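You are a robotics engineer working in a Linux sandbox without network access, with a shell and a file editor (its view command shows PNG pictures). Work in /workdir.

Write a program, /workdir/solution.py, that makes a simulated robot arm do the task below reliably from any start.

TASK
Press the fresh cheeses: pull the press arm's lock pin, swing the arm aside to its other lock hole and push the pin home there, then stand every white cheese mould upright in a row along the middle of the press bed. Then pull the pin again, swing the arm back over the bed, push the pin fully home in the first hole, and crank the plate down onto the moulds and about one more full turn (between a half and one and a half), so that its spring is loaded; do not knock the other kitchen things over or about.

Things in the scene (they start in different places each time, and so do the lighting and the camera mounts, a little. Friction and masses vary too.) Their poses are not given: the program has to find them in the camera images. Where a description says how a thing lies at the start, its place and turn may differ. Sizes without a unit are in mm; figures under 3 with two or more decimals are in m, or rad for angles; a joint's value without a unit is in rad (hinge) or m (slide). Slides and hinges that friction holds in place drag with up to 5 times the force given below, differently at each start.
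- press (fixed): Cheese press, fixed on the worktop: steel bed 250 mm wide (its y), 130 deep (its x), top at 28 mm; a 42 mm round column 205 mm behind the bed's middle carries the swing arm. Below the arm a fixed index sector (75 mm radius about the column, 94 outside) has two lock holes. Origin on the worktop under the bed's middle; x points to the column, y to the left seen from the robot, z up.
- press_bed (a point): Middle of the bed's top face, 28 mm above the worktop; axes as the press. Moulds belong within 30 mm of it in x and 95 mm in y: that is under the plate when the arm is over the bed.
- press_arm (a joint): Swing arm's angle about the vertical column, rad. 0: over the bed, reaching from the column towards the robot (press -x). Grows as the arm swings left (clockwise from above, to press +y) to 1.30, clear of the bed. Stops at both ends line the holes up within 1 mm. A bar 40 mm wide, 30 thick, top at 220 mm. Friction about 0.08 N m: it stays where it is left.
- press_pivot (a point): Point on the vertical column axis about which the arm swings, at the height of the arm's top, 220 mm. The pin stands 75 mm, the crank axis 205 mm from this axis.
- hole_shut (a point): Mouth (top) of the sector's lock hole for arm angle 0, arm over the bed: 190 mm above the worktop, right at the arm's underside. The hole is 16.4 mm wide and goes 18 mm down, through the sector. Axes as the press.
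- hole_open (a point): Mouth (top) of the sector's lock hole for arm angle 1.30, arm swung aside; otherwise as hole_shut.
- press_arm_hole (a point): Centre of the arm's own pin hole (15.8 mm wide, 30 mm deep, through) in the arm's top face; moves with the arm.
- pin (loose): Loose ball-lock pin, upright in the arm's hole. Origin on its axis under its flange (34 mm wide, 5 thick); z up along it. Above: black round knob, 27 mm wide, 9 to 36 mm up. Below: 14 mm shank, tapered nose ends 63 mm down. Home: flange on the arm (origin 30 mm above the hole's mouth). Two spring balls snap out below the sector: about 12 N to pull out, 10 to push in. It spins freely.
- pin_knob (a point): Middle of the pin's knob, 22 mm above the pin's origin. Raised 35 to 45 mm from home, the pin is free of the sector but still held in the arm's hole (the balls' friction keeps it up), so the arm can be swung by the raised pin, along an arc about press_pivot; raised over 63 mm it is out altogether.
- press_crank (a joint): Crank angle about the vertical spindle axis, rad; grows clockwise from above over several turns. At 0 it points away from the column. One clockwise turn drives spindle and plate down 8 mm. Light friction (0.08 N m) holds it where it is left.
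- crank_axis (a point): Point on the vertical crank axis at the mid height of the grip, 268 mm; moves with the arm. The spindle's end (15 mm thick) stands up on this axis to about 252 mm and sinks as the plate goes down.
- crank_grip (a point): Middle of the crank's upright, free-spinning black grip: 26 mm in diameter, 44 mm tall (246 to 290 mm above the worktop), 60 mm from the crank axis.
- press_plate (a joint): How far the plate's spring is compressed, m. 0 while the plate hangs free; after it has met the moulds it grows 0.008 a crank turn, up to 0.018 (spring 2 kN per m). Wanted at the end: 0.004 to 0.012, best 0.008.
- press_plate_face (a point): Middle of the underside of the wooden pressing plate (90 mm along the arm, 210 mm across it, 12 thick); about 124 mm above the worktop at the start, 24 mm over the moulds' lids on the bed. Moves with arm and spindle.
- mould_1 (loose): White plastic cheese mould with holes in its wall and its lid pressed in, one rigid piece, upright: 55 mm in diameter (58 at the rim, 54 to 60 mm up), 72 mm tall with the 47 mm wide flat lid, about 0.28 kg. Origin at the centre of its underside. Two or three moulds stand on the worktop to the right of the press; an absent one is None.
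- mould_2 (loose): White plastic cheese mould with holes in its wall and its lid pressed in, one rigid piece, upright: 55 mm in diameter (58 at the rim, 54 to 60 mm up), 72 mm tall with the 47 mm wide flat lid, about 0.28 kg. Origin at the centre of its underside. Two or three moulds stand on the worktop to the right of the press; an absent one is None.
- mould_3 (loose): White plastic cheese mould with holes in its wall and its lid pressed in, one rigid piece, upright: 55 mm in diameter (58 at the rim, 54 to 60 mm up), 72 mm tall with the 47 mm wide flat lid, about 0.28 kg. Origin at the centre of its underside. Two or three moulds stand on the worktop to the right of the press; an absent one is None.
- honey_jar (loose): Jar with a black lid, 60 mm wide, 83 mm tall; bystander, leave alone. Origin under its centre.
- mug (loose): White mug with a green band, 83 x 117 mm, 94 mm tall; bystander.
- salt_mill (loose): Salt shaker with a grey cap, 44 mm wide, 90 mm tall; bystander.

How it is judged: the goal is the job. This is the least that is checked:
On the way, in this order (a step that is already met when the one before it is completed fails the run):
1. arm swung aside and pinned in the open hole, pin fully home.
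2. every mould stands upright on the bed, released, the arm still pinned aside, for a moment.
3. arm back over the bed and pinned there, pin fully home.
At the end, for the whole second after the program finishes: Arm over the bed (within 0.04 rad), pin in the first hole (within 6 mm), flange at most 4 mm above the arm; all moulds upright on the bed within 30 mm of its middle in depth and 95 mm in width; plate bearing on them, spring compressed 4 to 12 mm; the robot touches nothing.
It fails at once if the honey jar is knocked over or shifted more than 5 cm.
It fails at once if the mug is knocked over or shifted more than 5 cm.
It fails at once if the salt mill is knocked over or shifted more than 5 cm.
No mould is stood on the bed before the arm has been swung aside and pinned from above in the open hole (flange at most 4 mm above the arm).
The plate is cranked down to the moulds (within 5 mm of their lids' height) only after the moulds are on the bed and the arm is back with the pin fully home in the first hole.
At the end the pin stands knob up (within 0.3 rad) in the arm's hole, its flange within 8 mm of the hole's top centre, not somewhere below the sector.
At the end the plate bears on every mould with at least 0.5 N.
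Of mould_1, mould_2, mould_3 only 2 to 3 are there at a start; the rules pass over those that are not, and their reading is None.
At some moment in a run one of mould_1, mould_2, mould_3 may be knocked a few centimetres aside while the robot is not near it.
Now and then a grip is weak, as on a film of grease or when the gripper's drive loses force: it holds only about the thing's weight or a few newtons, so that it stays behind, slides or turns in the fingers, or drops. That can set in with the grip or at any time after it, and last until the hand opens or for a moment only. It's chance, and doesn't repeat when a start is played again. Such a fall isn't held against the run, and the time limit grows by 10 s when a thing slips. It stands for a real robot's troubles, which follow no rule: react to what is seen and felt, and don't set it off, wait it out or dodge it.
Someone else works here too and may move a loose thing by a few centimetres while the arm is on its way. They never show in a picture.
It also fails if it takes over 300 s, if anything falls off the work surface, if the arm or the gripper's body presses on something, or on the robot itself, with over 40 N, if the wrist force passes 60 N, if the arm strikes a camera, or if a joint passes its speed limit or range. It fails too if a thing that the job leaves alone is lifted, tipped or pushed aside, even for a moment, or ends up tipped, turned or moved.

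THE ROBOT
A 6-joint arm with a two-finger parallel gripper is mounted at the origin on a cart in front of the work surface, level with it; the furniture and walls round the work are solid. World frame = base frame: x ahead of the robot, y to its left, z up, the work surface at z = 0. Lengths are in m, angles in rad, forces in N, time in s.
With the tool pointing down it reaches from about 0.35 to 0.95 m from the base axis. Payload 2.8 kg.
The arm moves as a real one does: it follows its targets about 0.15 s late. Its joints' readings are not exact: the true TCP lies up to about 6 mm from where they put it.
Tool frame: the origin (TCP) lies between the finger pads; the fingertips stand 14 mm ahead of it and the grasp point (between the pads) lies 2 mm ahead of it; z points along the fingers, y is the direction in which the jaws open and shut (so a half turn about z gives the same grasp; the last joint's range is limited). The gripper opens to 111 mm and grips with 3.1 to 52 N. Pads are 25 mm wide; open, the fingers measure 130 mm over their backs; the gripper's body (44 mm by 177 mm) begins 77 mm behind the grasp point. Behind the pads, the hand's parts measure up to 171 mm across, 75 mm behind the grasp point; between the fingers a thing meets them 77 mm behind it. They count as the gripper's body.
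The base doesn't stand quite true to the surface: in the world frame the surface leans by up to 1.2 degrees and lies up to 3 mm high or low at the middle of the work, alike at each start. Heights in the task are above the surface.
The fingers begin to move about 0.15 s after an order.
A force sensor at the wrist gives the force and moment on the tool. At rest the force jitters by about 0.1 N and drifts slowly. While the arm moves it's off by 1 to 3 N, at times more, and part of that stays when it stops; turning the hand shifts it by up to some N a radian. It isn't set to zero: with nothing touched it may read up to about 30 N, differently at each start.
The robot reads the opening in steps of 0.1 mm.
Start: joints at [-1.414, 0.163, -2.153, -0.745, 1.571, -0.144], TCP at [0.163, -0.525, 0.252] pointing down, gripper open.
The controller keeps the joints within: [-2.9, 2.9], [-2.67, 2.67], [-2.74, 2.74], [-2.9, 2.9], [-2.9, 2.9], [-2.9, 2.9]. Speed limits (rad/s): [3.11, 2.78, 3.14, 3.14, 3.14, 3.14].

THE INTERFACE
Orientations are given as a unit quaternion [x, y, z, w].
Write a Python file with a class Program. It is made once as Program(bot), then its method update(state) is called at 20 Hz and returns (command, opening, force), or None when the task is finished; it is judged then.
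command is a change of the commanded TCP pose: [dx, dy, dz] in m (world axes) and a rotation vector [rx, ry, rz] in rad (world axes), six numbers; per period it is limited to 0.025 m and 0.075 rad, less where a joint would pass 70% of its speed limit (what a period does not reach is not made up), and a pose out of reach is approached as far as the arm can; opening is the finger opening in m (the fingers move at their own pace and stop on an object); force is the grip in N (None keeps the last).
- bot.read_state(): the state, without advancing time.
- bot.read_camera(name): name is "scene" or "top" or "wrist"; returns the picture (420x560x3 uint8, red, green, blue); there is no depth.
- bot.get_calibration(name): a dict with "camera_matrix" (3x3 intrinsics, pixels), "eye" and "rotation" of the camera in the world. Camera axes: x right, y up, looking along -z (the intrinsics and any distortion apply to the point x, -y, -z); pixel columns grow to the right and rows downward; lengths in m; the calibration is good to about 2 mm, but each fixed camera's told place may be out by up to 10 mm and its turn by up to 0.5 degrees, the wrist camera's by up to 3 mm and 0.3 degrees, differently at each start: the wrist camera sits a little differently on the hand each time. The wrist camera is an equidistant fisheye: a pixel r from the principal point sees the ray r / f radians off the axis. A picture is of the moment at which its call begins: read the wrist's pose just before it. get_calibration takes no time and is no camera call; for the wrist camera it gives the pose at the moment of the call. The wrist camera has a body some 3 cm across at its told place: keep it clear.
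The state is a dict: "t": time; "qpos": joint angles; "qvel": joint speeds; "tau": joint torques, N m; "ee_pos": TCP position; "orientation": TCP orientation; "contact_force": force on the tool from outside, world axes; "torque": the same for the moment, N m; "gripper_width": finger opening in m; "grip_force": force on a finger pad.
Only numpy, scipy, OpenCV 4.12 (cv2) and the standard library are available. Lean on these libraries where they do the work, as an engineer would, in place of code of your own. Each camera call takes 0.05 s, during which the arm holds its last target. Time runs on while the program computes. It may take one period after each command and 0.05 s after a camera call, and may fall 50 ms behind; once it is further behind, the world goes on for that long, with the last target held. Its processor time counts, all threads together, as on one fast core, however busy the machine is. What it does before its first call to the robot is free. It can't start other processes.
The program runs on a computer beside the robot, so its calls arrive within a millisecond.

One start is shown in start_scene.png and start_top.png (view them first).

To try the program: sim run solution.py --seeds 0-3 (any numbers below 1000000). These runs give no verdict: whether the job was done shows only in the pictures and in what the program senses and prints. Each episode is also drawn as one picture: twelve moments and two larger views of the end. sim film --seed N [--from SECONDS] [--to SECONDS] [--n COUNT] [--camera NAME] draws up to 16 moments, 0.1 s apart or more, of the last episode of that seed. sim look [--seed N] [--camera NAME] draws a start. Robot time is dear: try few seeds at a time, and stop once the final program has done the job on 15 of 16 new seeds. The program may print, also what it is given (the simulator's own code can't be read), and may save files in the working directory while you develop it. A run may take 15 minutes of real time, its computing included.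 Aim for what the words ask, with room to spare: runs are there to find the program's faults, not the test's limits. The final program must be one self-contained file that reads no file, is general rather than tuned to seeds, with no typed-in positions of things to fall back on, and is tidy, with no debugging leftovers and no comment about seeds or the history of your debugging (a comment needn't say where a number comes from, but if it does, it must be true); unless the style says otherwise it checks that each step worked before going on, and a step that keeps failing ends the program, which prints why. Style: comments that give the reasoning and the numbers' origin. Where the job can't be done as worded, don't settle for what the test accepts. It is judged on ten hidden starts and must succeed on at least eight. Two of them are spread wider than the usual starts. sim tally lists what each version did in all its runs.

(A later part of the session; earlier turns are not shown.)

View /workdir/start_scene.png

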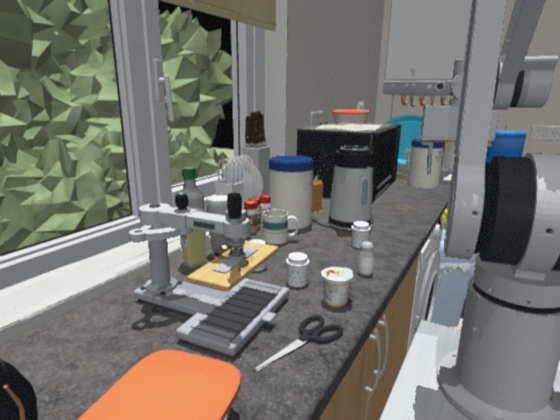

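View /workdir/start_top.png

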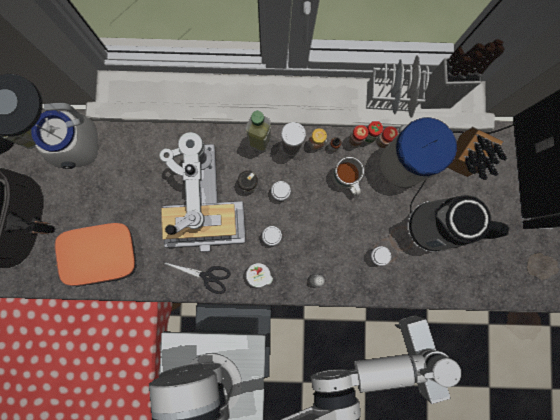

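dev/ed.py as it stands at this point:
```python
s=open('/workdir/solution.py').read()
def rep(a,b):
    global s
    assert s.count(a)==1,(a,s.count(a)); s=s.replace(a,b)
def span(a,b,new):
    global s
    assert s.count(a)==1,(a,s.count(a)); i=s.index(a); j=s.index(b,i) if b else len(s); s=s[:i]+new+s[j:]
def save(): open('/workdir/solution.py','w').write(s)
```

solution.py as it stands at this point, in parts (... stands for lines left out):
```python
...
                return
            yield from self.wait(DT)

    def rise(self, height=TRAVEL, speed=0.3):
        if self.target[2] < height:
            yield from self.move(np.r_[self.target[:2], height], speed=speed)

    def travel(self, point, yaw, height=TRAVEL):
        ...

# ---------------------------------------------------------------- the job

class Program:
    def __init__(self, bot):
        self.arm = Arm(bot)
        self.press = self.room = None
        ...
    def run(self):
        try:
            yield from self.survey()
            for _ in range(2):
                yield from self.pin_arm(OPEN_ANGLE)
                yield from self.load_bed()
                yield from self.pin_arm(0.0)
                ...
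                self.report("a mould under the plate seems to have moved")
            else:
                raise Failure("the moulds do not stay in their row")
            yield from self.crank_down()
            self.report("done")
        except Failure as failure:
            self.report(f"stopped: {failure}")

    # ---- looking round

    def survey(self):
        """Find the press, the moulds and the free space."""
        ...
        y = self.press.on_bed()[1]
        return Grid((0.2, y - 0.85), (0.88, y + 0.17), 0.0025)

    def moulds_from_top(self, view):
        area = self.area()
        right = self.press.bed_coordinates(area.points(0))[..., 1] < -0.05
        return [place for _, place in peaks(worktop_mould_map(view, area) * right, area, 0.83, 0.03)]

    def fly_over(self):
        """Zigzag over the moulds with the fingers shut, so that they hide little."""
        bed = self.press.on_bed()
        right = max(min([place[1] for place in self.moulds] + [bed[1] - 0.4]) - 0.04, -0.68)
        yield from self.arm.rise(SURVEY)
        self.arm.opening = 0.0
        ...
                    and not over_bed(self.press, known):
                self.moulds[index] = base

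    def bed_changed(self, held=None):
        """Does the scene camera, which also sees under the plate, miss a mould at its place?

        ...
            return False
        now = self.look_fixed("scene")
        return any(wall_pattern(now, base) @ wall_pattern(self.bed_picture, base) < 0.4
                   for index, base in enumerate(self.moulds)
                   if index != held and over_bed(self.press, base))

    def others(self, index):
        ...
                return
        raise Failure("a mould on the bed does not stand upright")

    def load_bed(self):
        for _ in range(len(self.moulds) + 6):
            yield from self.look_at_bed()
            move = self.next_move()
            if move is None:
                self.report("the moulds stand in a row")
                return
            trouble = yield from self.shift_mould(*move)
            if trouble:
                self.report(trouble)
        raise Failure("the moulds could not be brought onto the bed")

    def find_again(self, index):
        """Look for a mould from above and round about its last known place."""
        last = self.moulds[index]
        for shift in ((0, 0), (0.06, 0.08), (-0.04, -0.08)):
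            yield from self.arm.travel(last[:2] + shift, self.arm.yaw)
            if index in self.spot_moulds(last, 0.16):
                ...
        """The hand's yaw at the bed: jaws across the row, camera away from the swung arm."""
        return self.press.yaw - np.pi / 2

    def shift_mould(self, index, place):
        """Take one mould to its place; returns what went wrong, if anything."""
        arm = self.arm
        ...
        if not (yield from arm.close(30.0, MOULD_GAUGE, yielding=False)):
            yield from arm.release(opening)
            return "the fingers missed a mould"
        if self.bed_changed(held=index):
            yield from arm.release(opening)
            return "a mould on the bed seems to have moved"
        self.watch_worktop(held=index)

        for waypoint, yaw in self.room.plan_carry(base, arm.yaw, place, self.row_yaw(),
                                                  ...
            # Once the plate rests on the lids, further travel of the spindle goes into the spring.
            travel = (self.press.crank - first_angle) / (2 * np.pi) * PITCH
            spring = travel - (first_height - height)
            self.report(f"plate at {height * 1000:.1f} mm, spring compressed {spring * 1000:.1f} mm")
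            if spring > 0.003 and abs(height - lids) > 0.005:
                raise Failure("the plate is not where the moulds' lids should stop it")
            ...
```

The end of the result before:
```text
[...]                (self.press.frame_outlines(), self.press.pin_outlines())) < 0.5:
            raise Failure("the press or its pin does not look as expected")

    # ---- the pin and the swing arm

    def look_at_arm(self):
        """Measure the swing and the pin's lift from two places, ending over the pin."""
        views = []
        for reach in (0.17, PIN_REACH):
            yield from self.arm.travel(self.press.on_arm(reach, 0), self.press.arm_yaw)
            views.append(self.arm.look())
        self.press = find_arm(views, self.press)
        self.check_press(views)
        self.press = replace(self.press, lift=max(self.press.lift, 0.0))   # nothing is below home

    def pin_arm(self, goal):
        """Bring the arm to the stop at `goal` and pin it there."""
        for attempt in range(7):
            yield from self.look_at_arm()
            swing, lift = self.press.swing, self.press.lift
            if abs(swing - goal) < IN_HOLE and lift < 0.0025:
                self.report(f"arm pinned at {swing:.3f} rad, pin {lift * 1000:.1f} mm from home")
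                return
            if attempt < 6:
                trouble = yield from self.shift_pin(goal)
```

```bash
cd /workdir; cat > dev/e7.py <<'E'
from ed import *
span('''            for _ in range(2):
                yield from self.pin_arm(OPEN_ANGLE)''','            yield from self.crank_down()','''            yield from self.fill_press()
            if self.bed_changed():
                self.report("a mould under the plate seems to have moved: opening again")
                # If the closer look finds nothing to put right, the alarm was false.
                if (yield from self.fill_press()) and self.bed_changed():
                    raise Failure("the moulds do not stay in their row")
''')
rep('''    # ---- looking round
''','''    def fill_press(self):
        """Open the press, complete the row and shut it again; True if a mould was handled."""
        yield from self.pin_arm(OPEN_ANGLE)
        handled = yield from self.load_bed()
        yield from self.pin_arm(0.0)
        return handled

    # ---- looking round
''')
span('    def load_bed','    def find_again','''    def load_bed(self):
        """Complete the row; True if that took any handling."""
        trouble = None
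        for turn in range(len(self.moulds) + 6):
            yield from self.look_at_bed()
            move = self.next_move()
            if move is None:
                self.report("the moulds stand in a row")
                return turn > 0
            # A shadow can raise the bed alarm, and would do so every time: heed it once.
            trouble = yield from self.shift_mould(*move, watch_bed=trouble != BED_ALARM)
            if trouble:
                self.report(trouble)
        raise Failure("the moulds could not be brought onto the bed")

''')
rep("def shift_mould(self, index, place):","def shift_mould(self, index, place, watch_bed):")
rep('''        if self.bed_changed(held=index):
            yield from arm.release(opening)
            return "a mould on the bed seems to have moved"
''','''        # Over the bed the hand itself would be in the scene camera's way.
        if watch_bed and not over_bed(self.press, base) and self.bed_changed():
            yield from arm.release(opening)
            return BED_ALARM
''')
rep("def bed_changed(self, held=None):","def bed_changed(self):")
rep('''                   for index, base in enumerate(self.moulds)
                   if index != held and over_bed(self.press, base))''','''                   for base in self.moulds if over_bed(self.press, base))''')
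rep("class Program:\n","BED_ALARM = \"a mould on the bed seems to have moved\"\n\n\nclass Program:\n")
span('    def moulds_from_top','    def fly_over','''    def moulds_from_top(self, view):
        """The moulds right of the press; the robot's white cart, under 0.32 m away, is left out."""
        area = self.area()
        likely = ((self.press.bed_coordinates(area.points(0))[..., 1] < -0.05)
                  & (np.hypot(area.x, area.y) > 0.32))
        score = worktop_mould_map(view, area) * likely
        return [place for _, place in peaks(score, area, 0.83, 0.03)]

''')
rep('''            self.report(f"plate at {height * 1000:.1f} mm, spring compressed {spring * 1000:.1f} mm")''','''            self.report(f"plate at {height * 1000:.1f} mm, spring at {spring * 1000:.1f} mm")''')
rep("def rise(self, height=TRAVEL, speed=0.3):","def rise(self, height=TRAVEL):")
rep("np.r_[self.target[:2], height], speed=speed)","np.r_[self.target[:2], height])")
save()
E
python3 dev/e7.py; wc -l solution.py; sed -n '1,/^class Arm/p' solution.py | head -420
```

```bash
cd /workdir; sed -n '421,/^class Arm/p' solution.py
```

```bash
cd /workdir; sed -n '/def pin_arm/,$p' solution.py
```

```text
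1438 solution.py
"""Press the fresh cheeses.

Plan
  1. The top camera finds the press roughly. A flight over the worktop with the
     wrist camera gives the surface's lean, the moulds, and where there is room.
  2. The wrist camera fits a model of the press; the pin is pulled, the arm swung
     to its stop by the pin, and the pin pushed home, all under force control.
  3. Each mould is looked at again, gripped, carried round the other things and
     set down by touch. The row is checked and put right if need be.
  4. The arm is swung back and pinned, and the crank turned. The plate's height
     is measured before and after, which gives the spring's compression.

Every action is a generator that yields one command per control period.
Units are m, rad, N and s. After the survey all positions are in the worktop's
frame (z = 0 on the surface). Sizes are from the task's description unless they
are marked "measured", which means taken from this robot's pictures and logs.
"""
import itertools
from dataclasses import dataclass, replace

import cv2
import numpy as np
from scipy import ndimage
from scipy.optimize import least_squares, linear_sum_assignment
from scipy.spatial.transform import Rotation

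cv2.setNumThreads(1)         # all threads' time is charged, so more of them gain nothing

DT = 0.05
UP = np.array([0.0, 0.0, 1.0])

# The press.
ARM_TOP = 0.220
SECTOR_TOP = 0.190
BED_TOP = 0.028
BED_HALF = np.array([0.065, 0.125])
PIN_REACH = 0.075            # from the column's axis
CRANK_REACH = 0.205          # from the column's axis; the bed's middle too
OPEN_ANGLE = 1.30
IN_HOLE = 0.05               # the pinned arm's play (2.1 mm at the pin) plus measuring error
CRANK_RADIUS = 0.060
PITCH = 0.008                # plate travel per crank turn
PLATE_HALF = np.array([0.045, 0.105])
PLATE_THICKNESS = 0.012
PLATE_START = 0.124          # the plate's underside, roughly
HUB_RADIUS = 0.0323          # measured: the arm's boss round the column
CAP_RADIUS, CAP_TOP = 0.0117, 0.222        # measured: dark cap on that boss
RING_RADIUS = 0.0186                       # measured: ring round the open hole
BUTTON_RADIUS, BUTTON_TOP = 0.0051, 0.0405  # measured: pale button on the knob

# The moulds.
RIM_RADIUS, RIM_TOP = 0.029, 0.060
LID_RADIUS, LID_TOP = 0.0235, 0.072

# The hand.
# How fast the hand yields, in m/s per N. Against a stop the arm is about 8 N/mm stiff and
# answers 0.25 s late (from force logs); the product of the three should stay under 1.
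COMPLIANCE = 0.0004
MOULD_GAUGE = 0.055          # the gripper's reading on a mould, pads squeezed
TRAVEL = 0.335               # TCP height: the fingertips clear a raised pin (0.30) and the crank
SURVEY = 0.350
KNOB_HOLD = 0.026            # TCP over the pin's origin: the fingertips stay 7 mm off the flange
CRANK_PUSH = 0.278           # TCP height: the fingertips are level with the grip's middle
MOULD_HOLD = 0.044           # TCP over a mould's underside: the rim lies in the pads' middle


class Failure(Exception):
    """A step keeps failing; the message says which and why."""


def heading(angle):
    """Horizontal unit vector(s) at `angle` anticlockwise from x."""
    angle = np.asarray(angle, float)
    return np.stack([np.cos(angle), np.sin(angle), np.zeros_like(angle)], -1)


def wrap(angle):
    return (angle + np.pi) % (2 * np.pi) - np.pi


def flat_distance(a, b):
    return np.linalg.norm((np.asarray(a) - b)[..., :2], axis=-1)


def yaw_range(point):
    """The hand's yaws at `point` that keep the last joint 0.08 rad inside its 2.9 rad.

    That joint's angle is the first joint's less the yaw; the start pose shows that
    the TCP lies 79 mm to the left of the first joint's direction.
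    """
    x, y = point[..., 0], point[..., 1]
    first = np.arctan2(y, x) - np.arcsin(0.079 / np.hypot(x, y))
    return first - 2.82, first + 2.82


def blur(image, sigma):
    return cv2.GaussianBlur(image, (0, 0), sigma)


# ---------------------------------------------------------------- pictures

@dataclass(frozen=True)
class Frame:
    """A frame given by its axes and origin in the world."""
    axes: np.ndarray
    origin: np.ndarray

    def point(self, world_point):
        return (world_point - self.origin) @ self.axes


WORLD = Frame(np.eye(3), np.zeros(3))


class Grid:
    """A horizontal raster: rows run along x, columns along y."""

    def __init__(self, low, high, step):
        self.low, self.step = np.array(low[:2], float), step
        self.x, self.y = np.meshgrid(np.arange(low[0], high[0], step),
                                     np.arange(low[1], high[1], step), indexing="ij")

    def points(self, z):
        return np.stack([self.x, self.y, np.broadcast_to(z, self.x.shape)], -1)

    def index(self, points):
        """Fractional (row, column) of points."""
        return (points[..., :2] - self.low) / self.step


class View:
    """One picture with the pose it was taken from."""

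    def __init__(self, name, picture, calibration, hand_orientation):
        self.fisheye = name == "wrist"
        self.matrix = np.asarray(calibration["camera_matrix"])
        self.world_eye = np.asarray(calibration["eye"])
        self.world_axes = Rotation.from_quat(calibration["rotation"]).as_matrix() * [1, -1, -1]
        self.world_hand = Rotation.from_quat(hand_orientation).as_matrix()
        self.place(WORLD)
        rgb = picture.astype(np.float32)
        # In the logarithm a contrast is the same in sun and in shadow; so is the
        # colour ratio that sets wood apart from steel. The offsets tame the noise.
        self.shade = blur(np.log(rgb.mean(2) + 15), 0.7)
        self.wood = blur(np.log((rgb[..., 0] + rgb[..., 1] + 20) / (2 * rgb[..., 2] + 20)), 0.7)
        self.colour = np.log((rgb.max(2) + 15) / (rgb.min(2) + 15))

    def place(self, frame, mount=(0.0, 0.0)):
        """Express the pose in `frame`; `mount` is the camera's error along tool x and y."""
        self.axes = frame.axes.T @ self.world_axes
        self.hand = frame.axes.T @ self.world_hand
        self.eye = frame.point(self.world_eye) + self.hand[:, :2] @ mount * self.fisheye
        return self

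    def project(self, points):
        ray = (points - self.eye) @ self.axes
        if self.fisheye:
            side = np.hypot(ray[..., 0], ray[..., 1]) + 1e-12
            scale = np.arctan2(side, ray[..., 2]) / side
        else:
            scale = 1 / ray[..., 2]
        return ray[..., :2] * scale[..., None] * self.matrix[0, 0] + self.matrix[:2, 2]

    def shows(self, pixels):
        """Inside the picture; below row 335 the wrist camera sees only the hand (measured)."""
        height, width = self.shade.shape
        return ((pixels > 2) & (pixels < [width - 3, 335 if self.fisheye else height - 3])).all(-1)

    def sample(self, channel, pixels):
        return ndimage.map_coordinates(getattr(self, channel), [pixels[..., 1], pixels[..., 0]],
                                       order=1, mode="nearest")

    def plan(self, channel, points):
        """The picture as it falls on a raster of points, and which of them it shows."""
        pixels = self.project(points).astype(np.float32)
        image = cv2.remap(getattr(self, channel), pixels, None, cv2.INTER_LINEAR,
                          borderMode=cv2.BORDER_REPLICATE)
        return image, self.shows(pixels)


def texture(view, points, grain=2.0):
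    """Detail finer than `grain` cells, clipped so that strong edges do not drown it."""
    image, shown = view.plan("shade", points)
    return np.clip(image - blur(image, grain), -0.05, 0.05) * shown


# ---------------------------------------------------------------- edge models

@dataclass
class Outline:
    """Points on the top edge of an upright prism, with their outward normals."""
    points: np.ndarray
    normals: np.ndarray
    sign: int                 # +1: the channel is higher inside, -1: lower, 0: hidden
    depth: float = 0.0        # sides that face the camera show this much lower
    channel: str = "shade"

    def seen_from(self, view):
        facing = ((view.eye - self.points) * self.normals).sum(1) > 0
        return self.points - self.depth * facing[:, None] * UP

    def steps(self, view, offsets):
        """Pixels, pixel normals, and the contrast over 2 px at offsets along the normals."""
        points = self.seen_from(view)
        pixels = view.project(points)
        along = view.project(points + 1e-4 * np.cross(UP, self.normals)) - pixels
        normals = along[:, ::-1] * [1, -1] / np.linalg.norm(along, axis=1, keepdims=True)
        outward = view.project(points + 1e-4 * self.normals) - pixels
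        normals *= np.sign((outward * normals).sum(1, keepdims=True))

        def at(shift):
            return view.sample(self.channel, pixels[:, None] + shift[:, None] * normals[:, None])

        return pixels, normals, self.sign * (at(offsets - 1) - at(offsets + 1))


def circle(centre, radius, sign, depth=0.0, count=32):
    normals = heading(np.arange(count) * 2 * np.pi / count)
    return Outline(centre + radius * normals, normals, sign, depth)


def sides(centre, yaw, half, quarters, sign, depth=0.0, channel="shade"):
    """Sides of a rectangle; `quarters` picks them by their normals' quarter turns from `yaw`."""
    points, normals = [], []
    for quarter in quarters:
        normal, along = heading(yaw + np.pi / 2 * np.array([quarter, quarter + 1]))
        out, length = half[quarter % 2], half[1 - quarter % 2]
        spread = np.linspace(-0.9, 0.9, 16)[:, None] * length
        points.append(centre + out * normal + spread * along)
        normals.append(np.tile(normal, (len(spread), 1)))
    return Outline(np.vstack(points), np.vstack(normals), sign, depth, channel)


def support(views, outlines, slack=0.5):
    """The share of the outlines' visible points that have an edge within `slack` px."""
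    found = []
    for view, outline in itertools.product(views, [one for one in outlines if one.sign]):
        pixels, _, step = outline.steps(view, np.linspace(-slack, slack, int(2 * slack) + 1))
        found.append(np.clip(step.max(1) / 0.15, 0, 1)[view.shows(pixels)])
    found = np.concatenate(found)
    return found.mean() if len(found) else 0.0


def fit_edges(views, model, start, spread, reaches=(6, 4, 2.5, 1.5), mount_spread=None):
    """Fit `model(parameters) -> outlines` to the pictures' edges.

    Each round looks for the best edge within `reach` px along every normal and
    solves a robust least squares problem, with `spread` as the prior's standard
    deviation. With `mount_spread` the wrist camera's place on the hand is fitted
    too; its correction is the second result.
    """
    count = len(start)
    spread = np.r_[spread, [mount_spread or 1e-9] * 2]
    start = np.r_[start, 0.0, 0.0]
    scaled = np.zeros(len(start))
    for reach in reaches:
        offsets = np.arange(-reach, reach + 0.01, 0.25)
        outlines = model((start + scaled * spread)[:count])
        matches = []
        for view in views:
            targets, directions, drops, good = [], [], [], []
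            for outline in outlines:
                pixels, normals, step = outline.steps(view, offsets)
                best = step.max(1, keepdims=True)
                near = np.abs(offsets - offsets[step.argmax(1)][:, None]) < 1.1
                weight = np.maximum(step - 0.7 * best, 0) * near + 1e-12
                shift = weight @ offsets / weight.sum(1)
                targets.append(pixels + shift[:, None] * normals)
                directions.append(normals)
                drops.append(outline.seen_from(view) - outline.points)
                good.append((best[:, 0] > 0.08) & view.shows(pixels))
            matches.append([np.concatenate(x) for x in (targets, directions, drops, good)])

        def residuals(trial):
            values = start + trial * spread
            points = np.vstack([outline.points for outline in model(values[:count])])
            errors = []
            for view, (targets, directions, drops, good) in zip(views, matches):
                pixels = view.project(points + drops - view.hand[:, :2] @ values[count:])
                errors.append(((pixels - targets) * directions).sum(1)[good])
            errors = np.concatenate(errors)
            # Cauchy loss on the edges alone: the prior must stay quadratic.
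            robust = np.sign(errors) * np.sqrt(np.log1p((4 * errors / reach) ** 2))
            return np.r_[robust, trial]

        scaled = least_squares(residuals, scaled, max_nfev=8).x
    values = start + scaled * spread
    return values[:count], values[count:]


def disc_map(view, grid, z, radius, side=None):
    """For every cell: how much of a bright disc's edge is seen round it (1 = all of it).

    With a direction `side`, only that side of the disc counts.
    """
    image, shown = view.plan("shade", grid.points(z))
    gx, gy = np.gradient(blur(image, 0.8) if side is None else image)
    norm = np.sqrt(gx ** 2 + gy ** 2 + 0.035 ** 2)
    size = int(radius / grid.step) + 2
    kx, ky = np.mgrid[-size:size + 1, -size:size + 1]
    distance = np.hypot(kx, ky) + 1e-6
    ring = np.maximum(1 - np.abs(distance - radius / grid.step), 0)
    if side is not None:
        ring *= np.clip(np.cos(np.arctan2(ky, kx) - np.arctan2(side[1], side[0])) + 0.5, 0, 1)
    ring /= ring.sum()
    return -sum(cv2.filter2D(g / norm * shown, -1, ring * k / distance,
                             borderType=cv2.BORDER_CONSTANT) for g, k in ((gx, kx), (gy, ky)))


def peaks(score, grid, least, apart):
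    """Local maxima above `least` as (score, point), best first."""
    top = ndimage.maximum_filter(score, 2 * int(apart / grid.step) + 1)
    found = [(score[i, j], np.array([grid.x[i, j], grid.y[i, j], 0.0]))
             for i, j in np.argwhere((score == top) & (score > least))]
    return sorted(found, key=lambda item: -item[0])


# ---------------------------------------------------------------- the press

@dataclass(frozen=True)
class Press:
    """The column's foot, the press's yaw, and its moving parts."""
    x: float
    y: float
    z: float
    yaw: float
    swing: float = 0.0
    lift: float = 0.0          # of the pin, from home
    crank: float = 0.0
    plate: float = PLATE_START
    knob_along: float = 0.0    # a raised pin leans: its knob's offset towards the column
    knob_across: float = 0.0   # and to the arm's left

    @property
    def foot(self):
        return np.array([self.x, self.y, self.z])

    @property
    def arm_yaw(self):
        """The direction from the arm's tip to the column."""
        return self.yaw - self.swing

    def on_arm(self, reach, height):
        return self.foot - reach * heading(self.arm_yaw) + height * UP

    def on_bed(self, x=0.0, y=0.0):
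        return (self.foot + (x - CRANK_REACH) * heading(self.yaw)
                + y * heading(self.yaw + np.pi / 2) + BED_TOP * UP)

    def bed_coordinates(self, points):
        return (points - self.on_bed()) @ heading(self.yaw + np.array([0, np.pi / 2])).T

    def pin(self, height):
        return self.on_arm(PIN_REACH, ARM_TOP + self.lift + height)

    def grip(self, height):
        return (self.on_arm(CRANK_REACH, height)
                + CRANK_RADIUS * heading(self.arm_yaw + np.pi - self.crank))

    def bar_outlines(self):
        # The stretch between pin and crank; its flat top is 36 mm wide (measured).
        return [sides(self.on_arm(0.140, ARM_TOP), self.arm_yaw, (0.035, 0.018), (1, 3), 1)]

    def frame_outlines(self):
        open_hole = replace(self, swing=OPEN_ANGLE).on_arm(PIN_REACH, SECTOR_TOP)
        uncovered = self.swing < OPEN_ANGLE / 2
        return [circle(self.on_arm(0, ARM_TOP), HUB_RADIUS, 1),
                circle(self.on_arm(0, CAP_TOP), CAP_RADIUS, -1),
                circle(open_hole, RING_RADIUS, int(uncovered))] + self.bar_outlines()

    def pin_outlines(self):
        lean = (self.knob_along * heading(self.arm_yaw)
                + self.knob_across * heading(self.arm_yaw + np.pi / 2))
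        # The knob's edges are rounded, so 3 mm are left off at either end; it is at about
        # 0.8 of the button's height over the hole, and leans by that much.
        return [circle(self.pin(BUTTON_TOP) + lean, BUTTON_RADIUS, 1),
                circle(self.pin(0.033) + 0.8 * lean, 0.0135, -1, depth=0.021)]

    def plate_outlines(self):
        top = self.on_arm(CRANK_REACH, self.plate + PLATE_THICKNESS)
        return [sides(top, self.arm_yaw, PLATE_HALF, range(4), 1, PLATE_THICKNESS, "wood")]

    def grip_outlines(self):
        return [circle(self.grip(0.287), 0.013, -1, depth=0.038)]

    def outlines(self):
        return self.frame_outlines() + self.pin_outlines() + self.plate_outlines()


def fit_press(views, press, spreads, outlines=Press.outlines, **options):
    """Refine the fields named in `spreads`; returns the press and the mount's correction."""
    def with_values(values):
        return replace(press, **dict(zip(spreads, values)))

    values, mount = fit_edges(views, lambda v: outlines(with_values(v)),
                              [getattr(press, name) for name in spreads],
                              list(spreads.values()), **options)
    return with_values(values), mount


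def find_press(view):
    """The press in the top picture: hub-like discs, each tried at every likely yaw."""
    grid = Grid((0.35, -0.7), (1.0, 0.7), 0.003)      # what the robot can reach
    score = disc_map(view, grid, ARM_TOP, HUB_RADIUS) - disc_map(view, grid, CAP_TOP, CAP_RADIUS)
    trials = [Press(*hub, yaw) for _, hub in peaks(score, grid, 0.3, 0.03)[:3]
              for yaw in np.arange(-0.8, 0.81, 0.04)]
    if not trials:
        raise Failure("the top camera shows no press")
    best = max(trials, key=lambda press: support([view], press.outlines(), slack=1.0))
    return fit_press([view], best, dict(x=0.005, y=0.005, yaw=0.04), reaches=(2.5, 1.5))[0]


def find_lean(views, press, frame):
    """The frame in which the press stands upright on z = 0, and the press in that frame."""
    centre = press.pin(0)

    def turn(values):
        return Rotation.from_rotvec([values[0], values[1], 0]).as_matrix()

    def model(values):
```

```text
        moved = Press(*values[2:6], plate=values[6])
        return [replace(outline, points=centre + (outline.points - centre) @ turn(values).T)
                for outline in moved.outlines()]

    values, mount = fit_edges(views, model,
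                              [0, 0, press.x, press.y, press.z, press.yaw, press.plate],
                              [0.02, 0.02, 0.005, 0.005, 0.005, 0.02, 0.005], mount_spread=0.002)
    axes = frame.axes @ turn(values)
    foot = frame.origin + frame.axes @ (centre + turn(values) @ (values[2:5] - centre))
    upright = Frame(axes, UP * (foot @ axes[:, 2]) / axes[2, 2])
    return upright, mount, Press(*upright.point(foot), values[5], plate=values[6])


def find_arm(views, press):
    """The swing and the pin's lift, searched over their whole ranges, then refined."""
    press = max((replace(press, swing=swing) for swing in np.linspace(0, OPEN_ANGLE, 53)),
                key=lambda p: support(views, p.bar_outlines() + p.plate_outlines(), 3.0))
    press = fit_press(views, press, dict(x=0.003, y=0.003, z=0.002, swing=0.03, plate=0.004),
                      lambda p: p.frame_outlines() + p.plate_outlines(), reaches=(8, 4, 2))[0]
    return find_pin(views, press)


def find_pin(views, press):
    """The pin's lift and lean, from the pale button on its knob.

    One picture cannot tell lift from a lean along the arm; that is then left as it was.
    """
    axis = press.pin(0)
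    grid = Grid(axis - 0.02, axis + 0.02, 0.0007)
    along, across = np.moveaxis((grid.points(0) - axis)
                                @ heading(press.arm_yaw + np.array([0, np.pi / 2])).T, -1, 0)
    free = dict(lift=0.005, knob_across=0.003)
    allowed = np.hypot(along, across) < 0.012
    if len(views) > 1:
        free.update(knob_along=0.003)
    else:
        allowed &= np.abs(along - press.knob_along) < 0.0007
    lifts = np.arange(-0.008, 0.064, 0.002)
    score = np.array([sum(disc_map(view, grid, press.z + ARM_TOP + lift + BUTTON_TOP, BUTTON_RADIUS)
                          for view in views) * allowed for lift in lifts])
    k, i, j = np.unravel_index(score.argmax(), score.shape)
    press = replace(press, lift=lifts[k], knob_across=across[i, j],
                    knob_along=along[i, j] if len(views) > 1 else press.knob_along)
    return fit_press(views, press, free, Press.pin_outlines, reaches=(3, 2))[0]


def find_crank(views, press):
    """The crank's angle, within a half turn of the last known: where the black grip is."""
    def blackness(trial):
        inside = circle(trial.grip(0.28), 0.007, -1, count=8).points
        total = 0.0
        for view in views:
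            pixels = view.project(inside)
            # A hidden place counts as neither black nor bright.
            total -= np.where(view.shows(pixels), view.sample("shade", pixels), 4.3).mean()
        return total / len(views) + 2 * support(views, trial.grip_outlines(), slack=1.0)

    trials = [replace(press, crank=press.crank + turn) for turn in np.arange(-np.pi, np.pi, 0.06)]
    return fit_press(views, max(trials, key=blackness), dict(crank=0.05), Press.grip_outlines,
                     reaches=(4, 2.5))[0]


# ---------------------------------------------------------------- the moulds

def mould_outlines(base):
    return [circle(base + RIM_TOP * UP, RIM_RADIUS, 1), circle(base + LID_TOP * UP, LID_RADIUS, 1)]


def white_lids(view, grid, level):
    """The cells at which a lid would be in the picture and colourless."""
    size = (int(0.03 / grid.step) | 1,) * 2           # a square that fits inside the lid
    colour, shown = view.plan("colour", grid.points(level + LID_TOP))
    shown = cv2.erode(shown.astype(np.uint8), np.ones(size, np.uint8), iterations=2)
    return (cv2.blur(colour, size) < 0.16) & (shown > 0)


def worktop_mould_map(view, grid):
    """How like a mould on the dark worktop each cell looks (measured: over 0.83, others 0.7)."""
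    rim = disc_map(view, grid, RIM_TOP, RIM_RADIUS)
    lid = disc_map(view, grid, LID_TOP, LID_RADIUS)
    # From straight above the white lid melts into the rim, from aside it hides part of it.
    return (0.7 * np.maximum(rim, lid) + 0.3 * np.minimum(rim, lid)) * white_lids(view, grid, 0.0)


def bed_mould_map(view, grid, around):
    """The same on the bed, where sunlit steel is as white as a mould.

    What remains is the shaded wall under lid and rim on the side that faces the
    camera, and that the lid hides the bed's thin dark grooves.
    """
    side = view.eye - around
    edges = (disc_map(view, grid, BED_TOP + RIM_TOP, RIM_RADIUS, side)
             + disc_map(view, grid, BED_TOP + LID_TOP, LID_RADIUS, side)) / 2
    image = view.plan("shade", grid.points(BED_TOP + LID_TOP))[0]
    lines = cv2.morphologyEx(image, cv2.MORPH_BLACKHAT, np.ones((5, 5), np.uint8))
    plain = cv2.blur(lines, (int(0.028 / grid.step) | 1,) * 2) < 0.012
    return edges * plain * white_lids(view, grid, BED_TOP)


def over_bed(press, points, margin=0.0):
    return (np.abs(press.bed_coordinates(points)) < BED_HALF + margin).all(-1)


def find_moulds(view, press, around, span, front):
    """The bases of the upright moulds that one wrist picture shows within `span` of a point.

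    Nothing before the worktop's `front` edge counts: the floor's white tiles look alike.
    """
    grid = Grid(around - span - 0.04, around + span + 0.04, 0.002)
    bed = over_bed(press, grid.points(0))
    starts = peaks(worktop_mould_map(view, grid) * ~bed * (grid.x > front), grid, 0.75, 0.03)
    if bed.any():
        starts += [(score, base + BED_TOP * UP) for score, base
                   in peaks(bed_mould_map(view, grid, around) * bed, grid, 0.45, 0.04)]
    return [fit_edges([view], mould_outlines, base + press.z * UP, [0.003, 0.003, 0.001],
                      reaches=(3, 2))[0] for _, base in starts]


def wall_pattern(view, base):
    """The holes in a mould's wall as a unit vector of contrast.

    The patch is low enough to show under the plate, and keeps off the mould's
    outline, whose contrast flips when a shadow falls on the bed.
    """
    away = (base - view.eye) * [1, 1, 0] / flat_distance(base, view.eye)
    across, height = np.meshgrid(np.linspace(-0.02, 0.02, 21), np.linspace(0.006, 0.044, 20))
    bulge = np.sqrt(RIM_RADIUS ** 2 - across ** 2)
    pattern = texture(view, base + across[..., None] * np.cross(UP, away)
                      - bulge[..., None] * away + height[..., None] * UP, grain=1.3)
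    return pattern.ravel() / (np.linalg.norm(pattern) + 1e-9)


def pair_up(known, found, within):
    """The best one-to-one matching of two lists of places, as {known index: found place}."""
    if not known or not found:
        return {}
    distance = np.minimum(flat_distance(np.array(known)[:, None], np.array(found)), within)
    return {int(i): found[j] for i, j in zip(*linear_sum_assignment(distance))
            if distance[i, j] < within}


# ---------------------------------------------------------------- free space

def likeness(a, b, window):
    """Local normalised cross-correlation."""
    return blur(a * b, window) / np.sqrt(blur(a * a, window) * blur(b * b, window) + 1e-9)


def neighbours(views):
    """Pairs of views far enough apart to show height, near enough to look alike."""
    return [(i, j) for i, j in itertools.combinations(range(len(views)), 2)
            if 0.07 < flat_distance(views[i].eye, views[j].eye) < 0.33]


def find_surface(views, grid):
    """The worktop's frame: the plane on which the pictures' speckle coincides."""
    levels = np.arange(-0.021, 0.0151, 0.003)    # 3 mm, the lean and the hand's 6 mm error
    pairs = neighbours(views)
    match = []
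    for level in levels:
        plans = [texture(view, grid.points(level)) for view in views]
        match.append(sum(blur(plans[i] * plans[j], 5.0) for i, j in pairs))
    match = np.array(match)
    weight = np.maximum(match - 0.7 * match.max(0), 0) + 1e-12
    height = np.tensordot(levels, weight, 1) / weight.sum(0)
    sharpness = match.max(0) - np.median(match, 0)
    good = (sharpness > np.percentile(sharpness, 75))
    design = np.c_[grid.x[good], grid.y[good], np.ones(good.sum())]
    plane = least_squares(lambda p: (design @ p - height[good]) / 0.001, np.zeros(3),
                          loss="soft_l1").x
    if np.median(np.abs(design @ plane - height[good])) > 0.003:
        raise Failure("the worktop's plane could not be measured")
    return Frame(Rotation.from_rotvec([plane[1], -plane[0], 0]).as_matrix(), plane[2] * UP)


def bare_worktop(views, grid):
    """For each view, the cells where it sees bare worktop: two other views agree with it there."""
    plans = [[texture(view, grid.points(level)) for view in views] for level in (-0.002, 0.002)]
    votes = np.zeros((len(views),) + grid.x.shape, np.uint8)
    for i, j in neighbours(views):
        votes[[i, j]] += np.maximum(*[likeness(plan[i], plan[j], 2.2) for plan in plans]) > 0.7
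    # Chance agreement comes in specks and slivers, real worktop in patches.
    disc = cv2.getStructuringElement(cv2.MORPH_ELLIPSE, (7, 7))
    return [cv2.morphologyEx((one >= 2).astype(np.uint8), cv2.MORPH_OPEN, disc) for one in votes]


class Room:
    """Where the hand can go: a cautious height map of everything on the worktop.

    A place is free only if a camera has looked through it at bare worktop, so
    things need not be recognised to be avoided. Moulds may move, so they are cut
    out of the map and passed in as cylinders.
    """
    LEVELS = np.arange(0.02, 0.31, 0.02)
    ROOMY = 0.035             # more clearance than this is of no further use

    def __init__(self, views, grid, press, mould_places):
        self.grid, self.mould_places = grid, np.array(mould_places)
        bare = bare_worktop(views, grid)
        # Straight edges off the worktop (the sill) can agree too; they are cut off from it.
        labels = ndimage.label(np.any(bare, 0))[0]
        worktop = labels == np.bincount(labels[labels > 0]).argmax()
        # The edge itself agrees between pictures, so the count of bare cells rises before it.
        self.front = grid.x[worktop.sum(1) > 0.25 * worktop.sum(1).max(), 0].min() + 0.03

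        height = np.zeros(grid.x.shape)
        for level in self.LEVELS:
            blocked = np.ones(grid.x.shape, bool)
            for view, seen in zip(views, bare):
                floor = view.eye + (grid.points(level) - view.eye) / (1 - level / view.eye[2])
                cells = grid.index(floor)[..., ::-1].astype(np.float32)
                blocked &= cv2.remap(seen * worktop, cells, None, cv2.INTER_NEAREST) == 0
            # A mug's handle overhangs, but above the mug's height (94 mm) nothing floats.
            if level > 0.09:
                blocked &= height > level - 0.001
            height[blocked] = level + 0.02
        floor = grid.points(0)
        height[grid.x < self.front] = 0         # before the worktop there is only air
        for place in mould_places:
            height[flat_distance(floor, place) < RIM_RADIUS + 0.012] = 0
        # The press is known, so it is drawn as it will stand with its arm aside.
        height[over_bed(press, floor, 0.014) | (press.bed_coordinates(floor)[..., 1] > -0.05)] = 0
        height[over_bed(press, floor)] = BED_TOP
        height[flat_distance(floor, press.foot) < HUB_RADIUS + 0.003] = CAP_TOP
        for swing in np.linspace(0, OPEN_ANGLE, 8):
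            hole = replace(press, swing=swing).pin(0)
            height[flat_distance(floor, hole) < RING_RADIUS] = SECTOR_TOP
        aside = replace(press, swing=OPEN_ANGLE)
        from_spindle = np.abs((floor - aside.on_arm(CRANK_REACH, 0))
                              @ heading(aside.arm_yaw + np.array([0, np.pi / 2])).T)
        height[(from_spindle < PLATE_HALF).all(-1)] = ARM_TOP     # plate and arm, as one block

        # Signed distance per level, less the 4 mm that the correlation window eats off a thing.
        self.distance = []
        for level in self.LEVELS:
            solid = ndimage.binary_opening(height > level + 0.001, iterations=2)
            self.distance.append(grid.step * (ndimage.distance_transform_edt(~solid)
                                              - ndimage.distance_transform_edt(solid)) - 0.004)
        self.distance = np.array(self.distance)

    @staticmethod
    def hand(opening, carrying=False):
        """Upright discs that cover the hand: tool x, y, lowest z over the TCP, radius, weight."""
        finger = opening / 2 + 0.006
        parts = [(x, y, -0.014, 0.008, 1.0) for x in (-0.007, 0.007) for y in (-finger, finger)]
        body = [(x, y, 0.014) for x in (-0.011, 0.011) for y in (-0.077, 0.077)]
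        body += [(0, y, 0.024) for y in (-0.045, 0, 0.045)]
        # The map shows a cone of unseen air over each thing, so a slight overlap with the
        # body counts for little, and one that persists 50 mm higher counts in full.
        parts += [(x, y, z, radius, weight) for x, y, radius in body
                  for z, weight in ((0.073, 0.05), (0.123, 0.5))]
        parts += [(0.072, -0.004, 0.130, 0.020, 2.0), (0, 0, 0.19, 0.05, 0.5)]   # camera, wrist
        if carrying:
            parts.append((0, 0, -MOULD_HOLD, RIM_RADIUS, 2.0))
        return np.array(parts)

    def clearance(self, parts, tcp, yaw, moulds):
        """Each part's distance to the nearest thing, for arrays of TCP positions and yaws."""
        yaw = np.asarray(yaw)[..., None]
        centres = (tcp[..., None, :] + parts[:, :1] * heading(yaw)
                   + parts[:, 1:2] * heading(yaw - np.pi / 2) + parts[:, 2:3] * UP)
        level = np.clip(centres[..., 2] / 0.02 - 1, 0, len(self.LEVELS) - 1).astype(int)
        cells = np.clip(np.rint(self.grid.index(centres)).astype(int), 0,
                        np.array(self.grid.x.shape) - 1)
        distance = self.distance[level, cells[..., 0], cells[..., 1]]
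        for base in moulds:
            beside = flat_distance(centres, base) - RIM_RADIUS
            over = centres[..., 2] > base[2] + LID_TOP + 0.01
            distance = np.where(over, distance, np.minimum(distance, beside))
        return distance - parts[:, 3]

    def may_be_stale(self, base):
        """Has a mould moved since the map was made, and so near to something as to push it?"""
        foot = np.array([[0, 0, 0.05, RIM_RADIUS, 1]])
        return (flat_distance(self.mould_places, base).min() > 0.012
                and self.clearance(foot, base * [1, 1, 0], 0.0, [])[0] < 0.01)

    def crowding(self, parts, clearance):
        """A cost that starts gently and rises steeply under 8 mm of clearance."""
        return (np.maximum(1 - clearance / self.ROOMY, 0) ** 2
                + np.maximum(1 - clearance / 0.008, 0) * 2) @ parts[:, 4]

    def plan_grasp(self, base, others, wanted_yaw):
        """The yaw and opening that leave most room round a mould."""
        yaws = np.arange(*yaw_range(base), 0.04)
        options = []
        for opening, handicap in ((0.084, 0.0), (0.072, 0.6)):
            parts = self.hand(opening)
            clearance = self.clearance(parts, base + MOULD_HOLD * UP, yaws, others)
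            cost = self.crowding(parts, clearance) + 0.08 * np.abs(yaws - wanted_yaw) + handicap
            best = cost.argmin()
            options.append((cost[best], yaws[best], opening, clearance[best, :4].min()))
        _, yaw, opening, finger_room = min(options)
        if finger_room < -0.008:
            raise Failure("there is no room for the fingers beside a mould")
        return yaw, opening

    def plan_carry(self, start, start_yaw, goal, goal_yaw, others):
        """Waypoints (TCP, yaw) from over `start` to over `goal`, by way of one corner.

        The lowest way with room is taken, so that a mould that slips lands upright.
        At 55 mm it still clears the bed after sliding 24 mm, down to the pads' tips;
        at 125 mm it clears the bystanders, and at travel height everything.
        """
        parts = self.hand(2 * RIM_RADIUS, carrying=True)
        corners = Grid(np.minimum(start, goal) - [0.12, 0.08, 0],
                       np.maximum(start, goal) + [0.12, 0.01, 0], 0.03).points(0).reshape(-1, 3)
        corners = corners[np.linalg.norm(corners, axis=1) > 0.38]        # within the arm's reach
        corner_yaws = np.repeat(np.linspace(start_yaw, goal_yaw, 3), len(corners))
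        corners = np.tile(corners, (3, 1))
        share = np.linspace(0, 1, 25)
        way = np.concatenate([start + share[:, None] * (corners - start)[:, None],
                              corners[:, None] + share[:, None] * (goal - corners)[:, None]], 1)
        yaws = np.hstack([start_yaw + np.outer(corner_yaws - start_yaw, share),
                          corner_yaws[:, None] + np.outer(goal_yaw - corner_yaws, share)])
        stride = flat_distance(way[:, 1:], way[:, :-1]) + 0.06 * np.abs(np.diff(yaws))
        gone = np.c_[np.zeros(len(way)), stride.cumsum(1)][..., None]
        lowest, highest = yaw_range(way)
        reachable = ((yaws > lowest - 0.02) & (yaws < highest + 0.02)).all(1)
        for height in (0.055 + MOULD_HOLD, 0.125 + MOULD_HOLD, TRAVEL + 0.02):
            way[..., 2] = height
            clearance = self.clearance(parts, way, yaws, others)
            # Tight ends are a given; away from them 15 mm are asked for.
            needed = np.minimum(np.minimum(clearance[:, :1] + 0.1 * gone,
                                           clearance[:, -1:] + 0.1 * (gone[:, -1:] - gone)), 0.015)
            safe = ((clearance > needed - 0.003) | (parts[:, 4] < 0.1)).all((1, 2)) & reachable
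            # A mould should not be carried over things, even where it clears them.
            underneath = self.clearance(parts[-1:], way * [1, 1, 0] + 0.09 * UP, yaws, others)
            burden = 1 + self.crowding(parts, clearance) + self.crowding(parts[-1:], underneath)
            if safe.any():
                break
        best = ((burden[:, 1:] * stride).sum(1) + 100 * ~safe).argmin()
        return [(way[best, i].copy(), yaws[best, i]) for i in (0, len(share), -1)]


# ---------------------------------------------------------------- the arm

def ease(share):
    return share * share * (3 - 2 * share)


class Arm:
```

```text
    def pin_arm(self, goal):
        """Bring the arm to the stop at `goal` and pin it there."""
        for attempt in range(7):
            yield from self.look_at_arm()
            swing, lift = self.press.swing, self.press.lift
            if abs(swing - goal) < IN_HOLE and lift < 0.0025:
                self.report(f"arm pinned at {swing:.3f} rad, pin {lift * 1000:.1f} mm from home")
                return
            if attempt < 6:
                trouble = yield from self.shift_pin(goal)
                yield from self.arm.relax()
                yield from self.arm.release(0.055)
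                if trouble:
                    self.report(trouble)
        raise Failure(f"the arm could not be pinned at {goal:.2f} rad")

    def shift_pin(self, goal):
        """Pull the pin, swing the arm by it and push it home; returns what went wrong, if anything.

        The jaws lie across the arm, so that they push the pin round instead of
        relying on friction, and the fingers stay clear of the crank.
        """
        arm = self.arm
        arm.opening = 0.055
        yield from arm.travel(self.press.pin(0), self.press.arm_yaw)
        yield from arm.release(0.055)
        if not (yield from arm.descend(self.press.pin(KNOB_HOLD))):
            return "the hand met something on its way to the pin"
        if not (yield from arm.close(40.0, 0.027)):
            return "the fingers missed the pin's knob"
        home = arm.position[2] - self.press.lift

        # A pin that is in the right hole already, but not home, only needs the push.
        if abs(self.press.swing - goal) > IN_HOLE or self.press.lift > 0.025:
            if not (yield from self.pull_pin(home)):
                return "the pin slipped in the fingers"
            if not (yield from self.swing_arm(goal)):
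                return "the arm did not reach its stop"

        # The push ends on the flange, well over the balls' 10 N. If the fingers slide down
        # the knob, they meet the flange 7 mm lower and push on that.
        for limit in (16.0, 27.0):
            landed = yield from arm.press_down(home - 0.012, limit, yielding=True)
            if landed and arm.position[2] < home + 0.003:
                return None
        return "the pin did not go home"

    def pull_pin(self, home):
        """Raise the pin to 40 mm, the middle of its free range, and see that it came along."""
        arm = self.arm
        # One picture mixes lift with sideways error, so only the change is trusted.
        error = find_pin([arm.look()], self.press).lift - self.press.lift
        for _ in range(80):
            missing = home + 0.040 - arm.target[2]
            if abs(missing) < 0.0003 or abs(arm.force[2]) > 25:
                break
            yield from arm.step(arm.target + arm.give() * [1, 1, 0]
                                + UP * DT * np.clip(5 * missing, -0.025, 0.025))
        yield from arm.settle()
        self.press = replace(self.press, lift=find_pin([arm.look()], self.press).lift - error)
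        return arm.holds(0.027) and self.press.lift > 0.0345     # the nose is clear from 33 mm

    def swing_arm(self, goal):
        """Lead the raised pin along its arc until the stop pushes back."""
        arm = self.arm
        sense = 1.0 if goal > OPEN_ANGLE / 2 else -1.0
        offset = arm.target - self.press.pin(0)
        swing, rate = self.press.swing, 0.0
        for _ in range(300):
            here = replace(self.press, swing=swing)
            forward = sense * heading(here.arm_yaw + np.pi / 2)
            resistance = -arm.force @ forward
            left = sense * (goal - swing)
            # Friction takes up to 5.3 N at the pin, and the moving sensor errs by 3 N.
            if resistance > 13 or left < -0.2 or not arm.holds(0.027):
                break
            # With a joint over 0.25 rad/s the hand strays 7 mm in height (measured).
            rate = min(rate + 0.05, np.clip(2.5 * (left - 0.02), 0.08, 0.2))
            swing += sense * rate * DT
            give = arm.give()
            offset += give - (give @ forward) * forward
            here = replace(self.press, swing=swing)
            yield from arm.step(here.pin(0) + offset,
                                self.press.yaw - np.clip(swing, 0, OPEN_ANGLE))
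        self.press = replace(self.press, swing=np.clip(swing, 0, OPEN_ANGLE))
        yield from arm.relax(0.6, -2.0 * forward)
        return left < 0.05 and arm.holds(0.027)

    # ---- the moulds

    def spot_moulds(self, around, span):
        """Update the moulds' places from one wrist picture; returns the indices of those seen."""
        found = find_moulds(self.arm.look(), self.press, around, span, self.room.front)
        seen = pair_up(self.moulds, found, 0.12)
        for index, base in seen.items():
            self.moulds[index] = base
        return set(seen)

    def watch_worktop(self, held):
        """Follow, with the top camera, moulds that were moved out of the wrist camera's sight."""
        seen = pair_up(self.moulds, self.moulds_from_top(self.look_fixed("top")), 0.1)
        for index, base in seen.items():
            known = self.moulds[index]
            if index != held and flat_distance(base, known) > 0.012 \
                    and not over_bed(self.press, known):
                self.moulds[index] = base

    def bed_changed(self):
        """Does the scene camera, which also sees under the plate, miss a mould at its place?

        Measured: changing shadows leave a likeness over 0.55, a shift mostly under 0.3.
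        """
        if self.bed_picture is None:
            return False
        now = self.look_fixed("scene")
        return any(wall_pattern(now, base) @ wall_pattern(self.bed_picture, base) < 0.4
                   for base in self.moulds if over_bed(self.press, base))

    def others(self, index):
        return self.moulds[:index] + self.moulds[index + 1:]

    def next_move(self):
        """(mould, place) to do next, or None when the row is complete.

        The row is filled from its far end, so that no mould has to pass another.
        72 mm between places leaves 14 mm between rims and 23 mm to the allowed width.
        """
        row = (0.072, 0.0, -0.072) if len(self.moulds) == 3 else (0.045, -0.045)
        places = np.array([self.press.on_bed(y=y) for y in row])
        distance = flat_distance(np.array(self.moulds)[:, None], places)
        empty = [slot for slot in range(len(row)) if distance[:, slot].min() > 0.009]
        # Moulds on the bed come first: out of line, they may block a place.
        loose = sorted((index for index in range(len(row)) if distance[index].min() > 0.009),
                       key=lambda index: (not over_bed(self.press, self.moulds[index], 0.03),
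                                          distance[index].min()))
        for index in loose:
            astray = over_bed(self.press, self.moulds[index])
            for slot in sorted(empty, key=lambda s: distance[index, s]) if astray else empty:
                if np.delete(distance[:, slot], index).min() > 2 * RIM_RADIUS + 0.004:
                    return index, places[slot]
        if loose:
            raise Failure("the moulds on the bed block each other's places")
        return None

    def look_at_bed(self):
        """See where the moulds on the bed stand; all that should be there must be seen."""
        expected = {i for i, base in enumerate(self.moulds) if over_bed(self.press, base)}
        if not expected:
            return
        seen = set()
        # Slanting views show the shaded walls; shadows and glare differ from place to place.
        for x, y in ((-0.12, 0.06), (0.12, 0.06), (-0.05, -0.08), (0.05, 0.16), (-0.1, 0.16)):
            yield from self.arm.travel(self.press.on_bed(x, y), self.row_yaw())
            picture = self.look_fixed("scene")
            seen |= self.spot_moulds(self.press.on_bed(), 0.18)
            if expected <= seen:
                self.bed_picture = picture
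                return
        raise Failure("a mould on the bed does not stand upright")

    def load_bed(self):
        """Complete the row; True if that took any handling."""
        trouble = None
        for turn in range(len(self.moulds) + 6):
            yield from self.look_at_bed()
            move = self.next_move()
            if move is None:
                self.report("the moulds stand in a row")
                return turn > 0
            # A shadow can raise the bed alarm, and would do so every time: heed it once.
            trouble = yield from self.shift_mould(*move, watch_bed=trouble != BED_ALARM)
            if trouble:
                self.report(trouble)
        raise Failure("the moulds could not be brought onto the bed")

    def find_again(self, index):
        """Look for a mould from above and round about its last known place."""
        last = self.moulds[index]
        for shift in ((0, 0), (0.06, 0.08), (-0.04, -0.08)):
            yield from self.arm.travel(last[:2] + shift, self.arm.yaw)
            if index in self.spot_moulds(last, 0.16):
                return
        raise Failure("a mould is lost or has fallen over")

    def approach(self, index):
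        """Bring the open hand to just over a mould; False if the mould keeps moving.

        It may be moved at any time, so it is looked at from high up, from half way down
        and with the fingertips 12 mm over its lid. If it or a neighbour has moved, the
        plan starts anew.
        """
        arm = self.arm
        in_shadow = False
        for _ in range(5):
            planned, base = np.array(self.moulds), self.moulds[index]
            if not over_bed(self.press, base, 0.06) and self.room.may_be_stale(base):
                self.report("a mould was moved against something: mapping the worktop again")
                views = yield from self.fly_over()
                self.level(views)
                self.map_worktop(views)
            yaw, arm.opening = self.room.plan_grasp(base, self.others(index), self.row_yaw())
            yield from arm.travel(base, yaw)
            for height in (None, 0.15, LID_TOP + 0.026):
                if height:
                    yield from arm.move(self.moulds[index] + height * UP)
                    yield from arm.settle()
                if index not in self.spot_moulds(base, 0.12) and not in_shadow:
                    # If it turns out to be where it was, the hand's own shadow hid it, and
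                    # only seeing it somewhere else counts from then on.
                    yield from self.find_again(index)
                    in_shadow = flat_distance(self.moulds[index], base) < 0.01
                    break
                if flat_distance(planned, np.array(self.moulds)).max() > 0.01:
                    break
            else:
                return True
        return False

    def row_yaw(self):
        """The hand's yaw at the bed: jaws across the row, camera away from the swung arm."""
        return self.press.yaw - np.pi / 2

    def shift_mould(self, index, place, watch_bed):
        """Take one mould to its place; returns what went wrong, if anything."""
        arm = self.arm
        if not (yield from self.approach(index)):
            return "a mould keeps moving"
        base, opening = self.moulds[index], arm.opening
        yield from arm.move(np.r_[base[:2], arm.target[2]])
        if not (yield from arm.descend(base + MOULD_HOLD * UP, speed=0.05)):
            return "the hand met something on its way to a mould"
        if not (yield from arm.close(30.0, MOULD_GAUGE, yielding=False)):
            yield from arm.release(opening)
            return "the fingers missed a mould"
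        # Over the bed the hand itself would be in the scene camera's way.
        if watch_bed and not over_bed(self.press, base) and self.bed_changed():
            yield from arm.release(opening)
            return BED_ALARM
        self.watch_worktop(held=index)

        for waypoint, yaw in self.room.plan_carry(base, arm.yaw, place, self.row_yaw(),
                                                  self.others(index)):
            yield from arm.move(waypoint, yaw, speed=0.2,
                                stop=lambda: not arm.holds(MOULD_GAUGE))
        yield from arm.settle()
        if not arm.holds(MOULD_GAUGE):
            self.moulds[index] = arm.position * [1, 1, 0]
            yield from arm.release(opening)
            yield from self.find_again(index)
            return "a mould slipped out of the fingers"

        # Set it down by touch: it may have slid up to 24 mm down the pads.
        yield from arm.move(place + (MOULD_HOLD + 0.027) * UP, speed=0.15)
        yield from arm.settle()
        yield from arm.tare()
        yield from arm.press_down(place[2] + MOULD_HOLD - 0.008, 5.0, yielding=False)
        yield from arm.release(0.078)
        self.moulds[index] = place
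        return None

    # ---- the crank

    def look_at_crank(self, stance):
        """Measure the crank's angle and the plate's height from three places over `stance`.

        The height is returned, as measured from the worktop.
        """
        yield from self.arm.rise()
        self.arm.opening = 0.11      # the fingers out of the picture's middle
        views = []
        for x, y in ((0.04, 0.0), (-0.05, 0.05), (-0.05, -0.05)):
            yield from self.arm.travel(stance.on_bed(x, y), stance.yaw)
            views.append(self.arm.look())
        press = max((replace(self.press, plate=plate) for plate in np.arange(0.09, 0.135, 0.003)),
                    key=lambda p: support(views, p.plate_outlines(), 1.0))
        press = fit_press(views, press, dict(x=0.003, y=0.003, z=0.002, swing=0.02, plate=0.005))[0]
        # Fitted by its own outline alone, the plate's height repeats to about 0.5 mm (measured).
        plate = fit_press(views, replace(press, z=0.0, plate=press.plate + press.z),
                          dict(x=0.003, y=0.003, swing=0.02, plate=0.005),
                          Press.plate_outlines)[0].plate
        self.press = find_crank(views, replace(press, plate=plate - press.z))
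        self.check_press(views)
        if support(views, self.press.plate_outlines(), 1.5) < 0.5 \
                or support(views, self.press.grip_outlines(), 2.0) < 0.3:
            raise Failure("the plate or the crank cannot be made out")
        return plate

    def crank_down(self):
        """Crank until the spring is compressed by one turn."""
        start = self.press        # the same viewpoints each time, so that their errors cancel
        first_height = height = yield from self.look_at_crank(start)
        first_angle = self.press.crank
        lids = BED_TOP + LID_TOP
        for _ in range(5):
            # Once the plate rests on the lids, further travel of the spindle goes into the spring.
            travel = (self.press.crank - first_angle) / (2 * np.pi) * PITCH
            spring = travel - (first_height - height)
            self.report(f"plate at {height * 1000:.1f} mm, spring at {spring * 1000:.1f} mm")
            if spring > 0.003 and abs(height - lids) > 0.005:
                raise Failure("the plate is not where the moulds' lids should stop it")
            if abs(spring - PITCH) < 0.0015:
                if abs(self.press.swing) > IN_HOLE:
                    raise Failure("the arm came loose while cranking")
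                return
            to_go = PITCH - spring + (0.0 if spring > 0.003 else height - lids)
            trouble = yield from self.turn_crank(2 * np.pi * to_go / PITCH)
            if trouble:
                self.report(trouble)
            height = yield from self.look_at_crank(start)
        raise Failure("the spring could not be loaded")

    def turn_crank(self, angle):
        """Turn the crank by `angle`; returns what went wrong, if anything.

        The shut fingers push the free-spinning grip round from behind. Clamping it would
        not do: whenever a joint reverses, the hand leaves the circle by 3 mm (measured),
        and a clamped grip would answer that with tens of newtons.
        """
        arm, start = self.arm, self.press
        sense = np.sign(angle)
        # The fingers touch the grip about 26 mm, or 0.44 rad, behind it; they come down
        # 20 mm further back.
        touching, clear = 0.44 * sense, 0.78 * sense

        def fingers(crank):
            return replace(start, crank=crank).grip(CRANK_PUSH)

        at, goal = start.crank - clear, start.crank + angle - touching
        arm.opening = 0.0
        yield from arm.travel(fingers(at), start.yaw)
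        yield from arm.release(0.0)
        if not (yield from arm.descend(fingers(at))):
            return "the hand met something on its way to the crank"
        rate = 0.0
        # The crank's friction takes up to 6.7 N along the circle; a slanting push needs more.
        while abs(goal - at) > 0.002 and np.linalg.norm(arm.force) < 25:
            left = abs(goal - at)
            top_rate = 0.4 if sense * (at - start.crank) < -0.3 else 1.2     # meet it gently
            rate = min(rate + 0.08, top_rate, np.sqrt(2 * left), left / DT)
            at += sense * rate * DT
            yield from arm.step(fingers(at))
        arrived = abs(goal - at) <= 0.002
        if arrived:
            yield from arm.settle()
        yield from arm.move(fingers(at - 0.25 * sense))
        self.press = replace(start, crank=at + touching)
        return None if arrived else "the crank resists"
```

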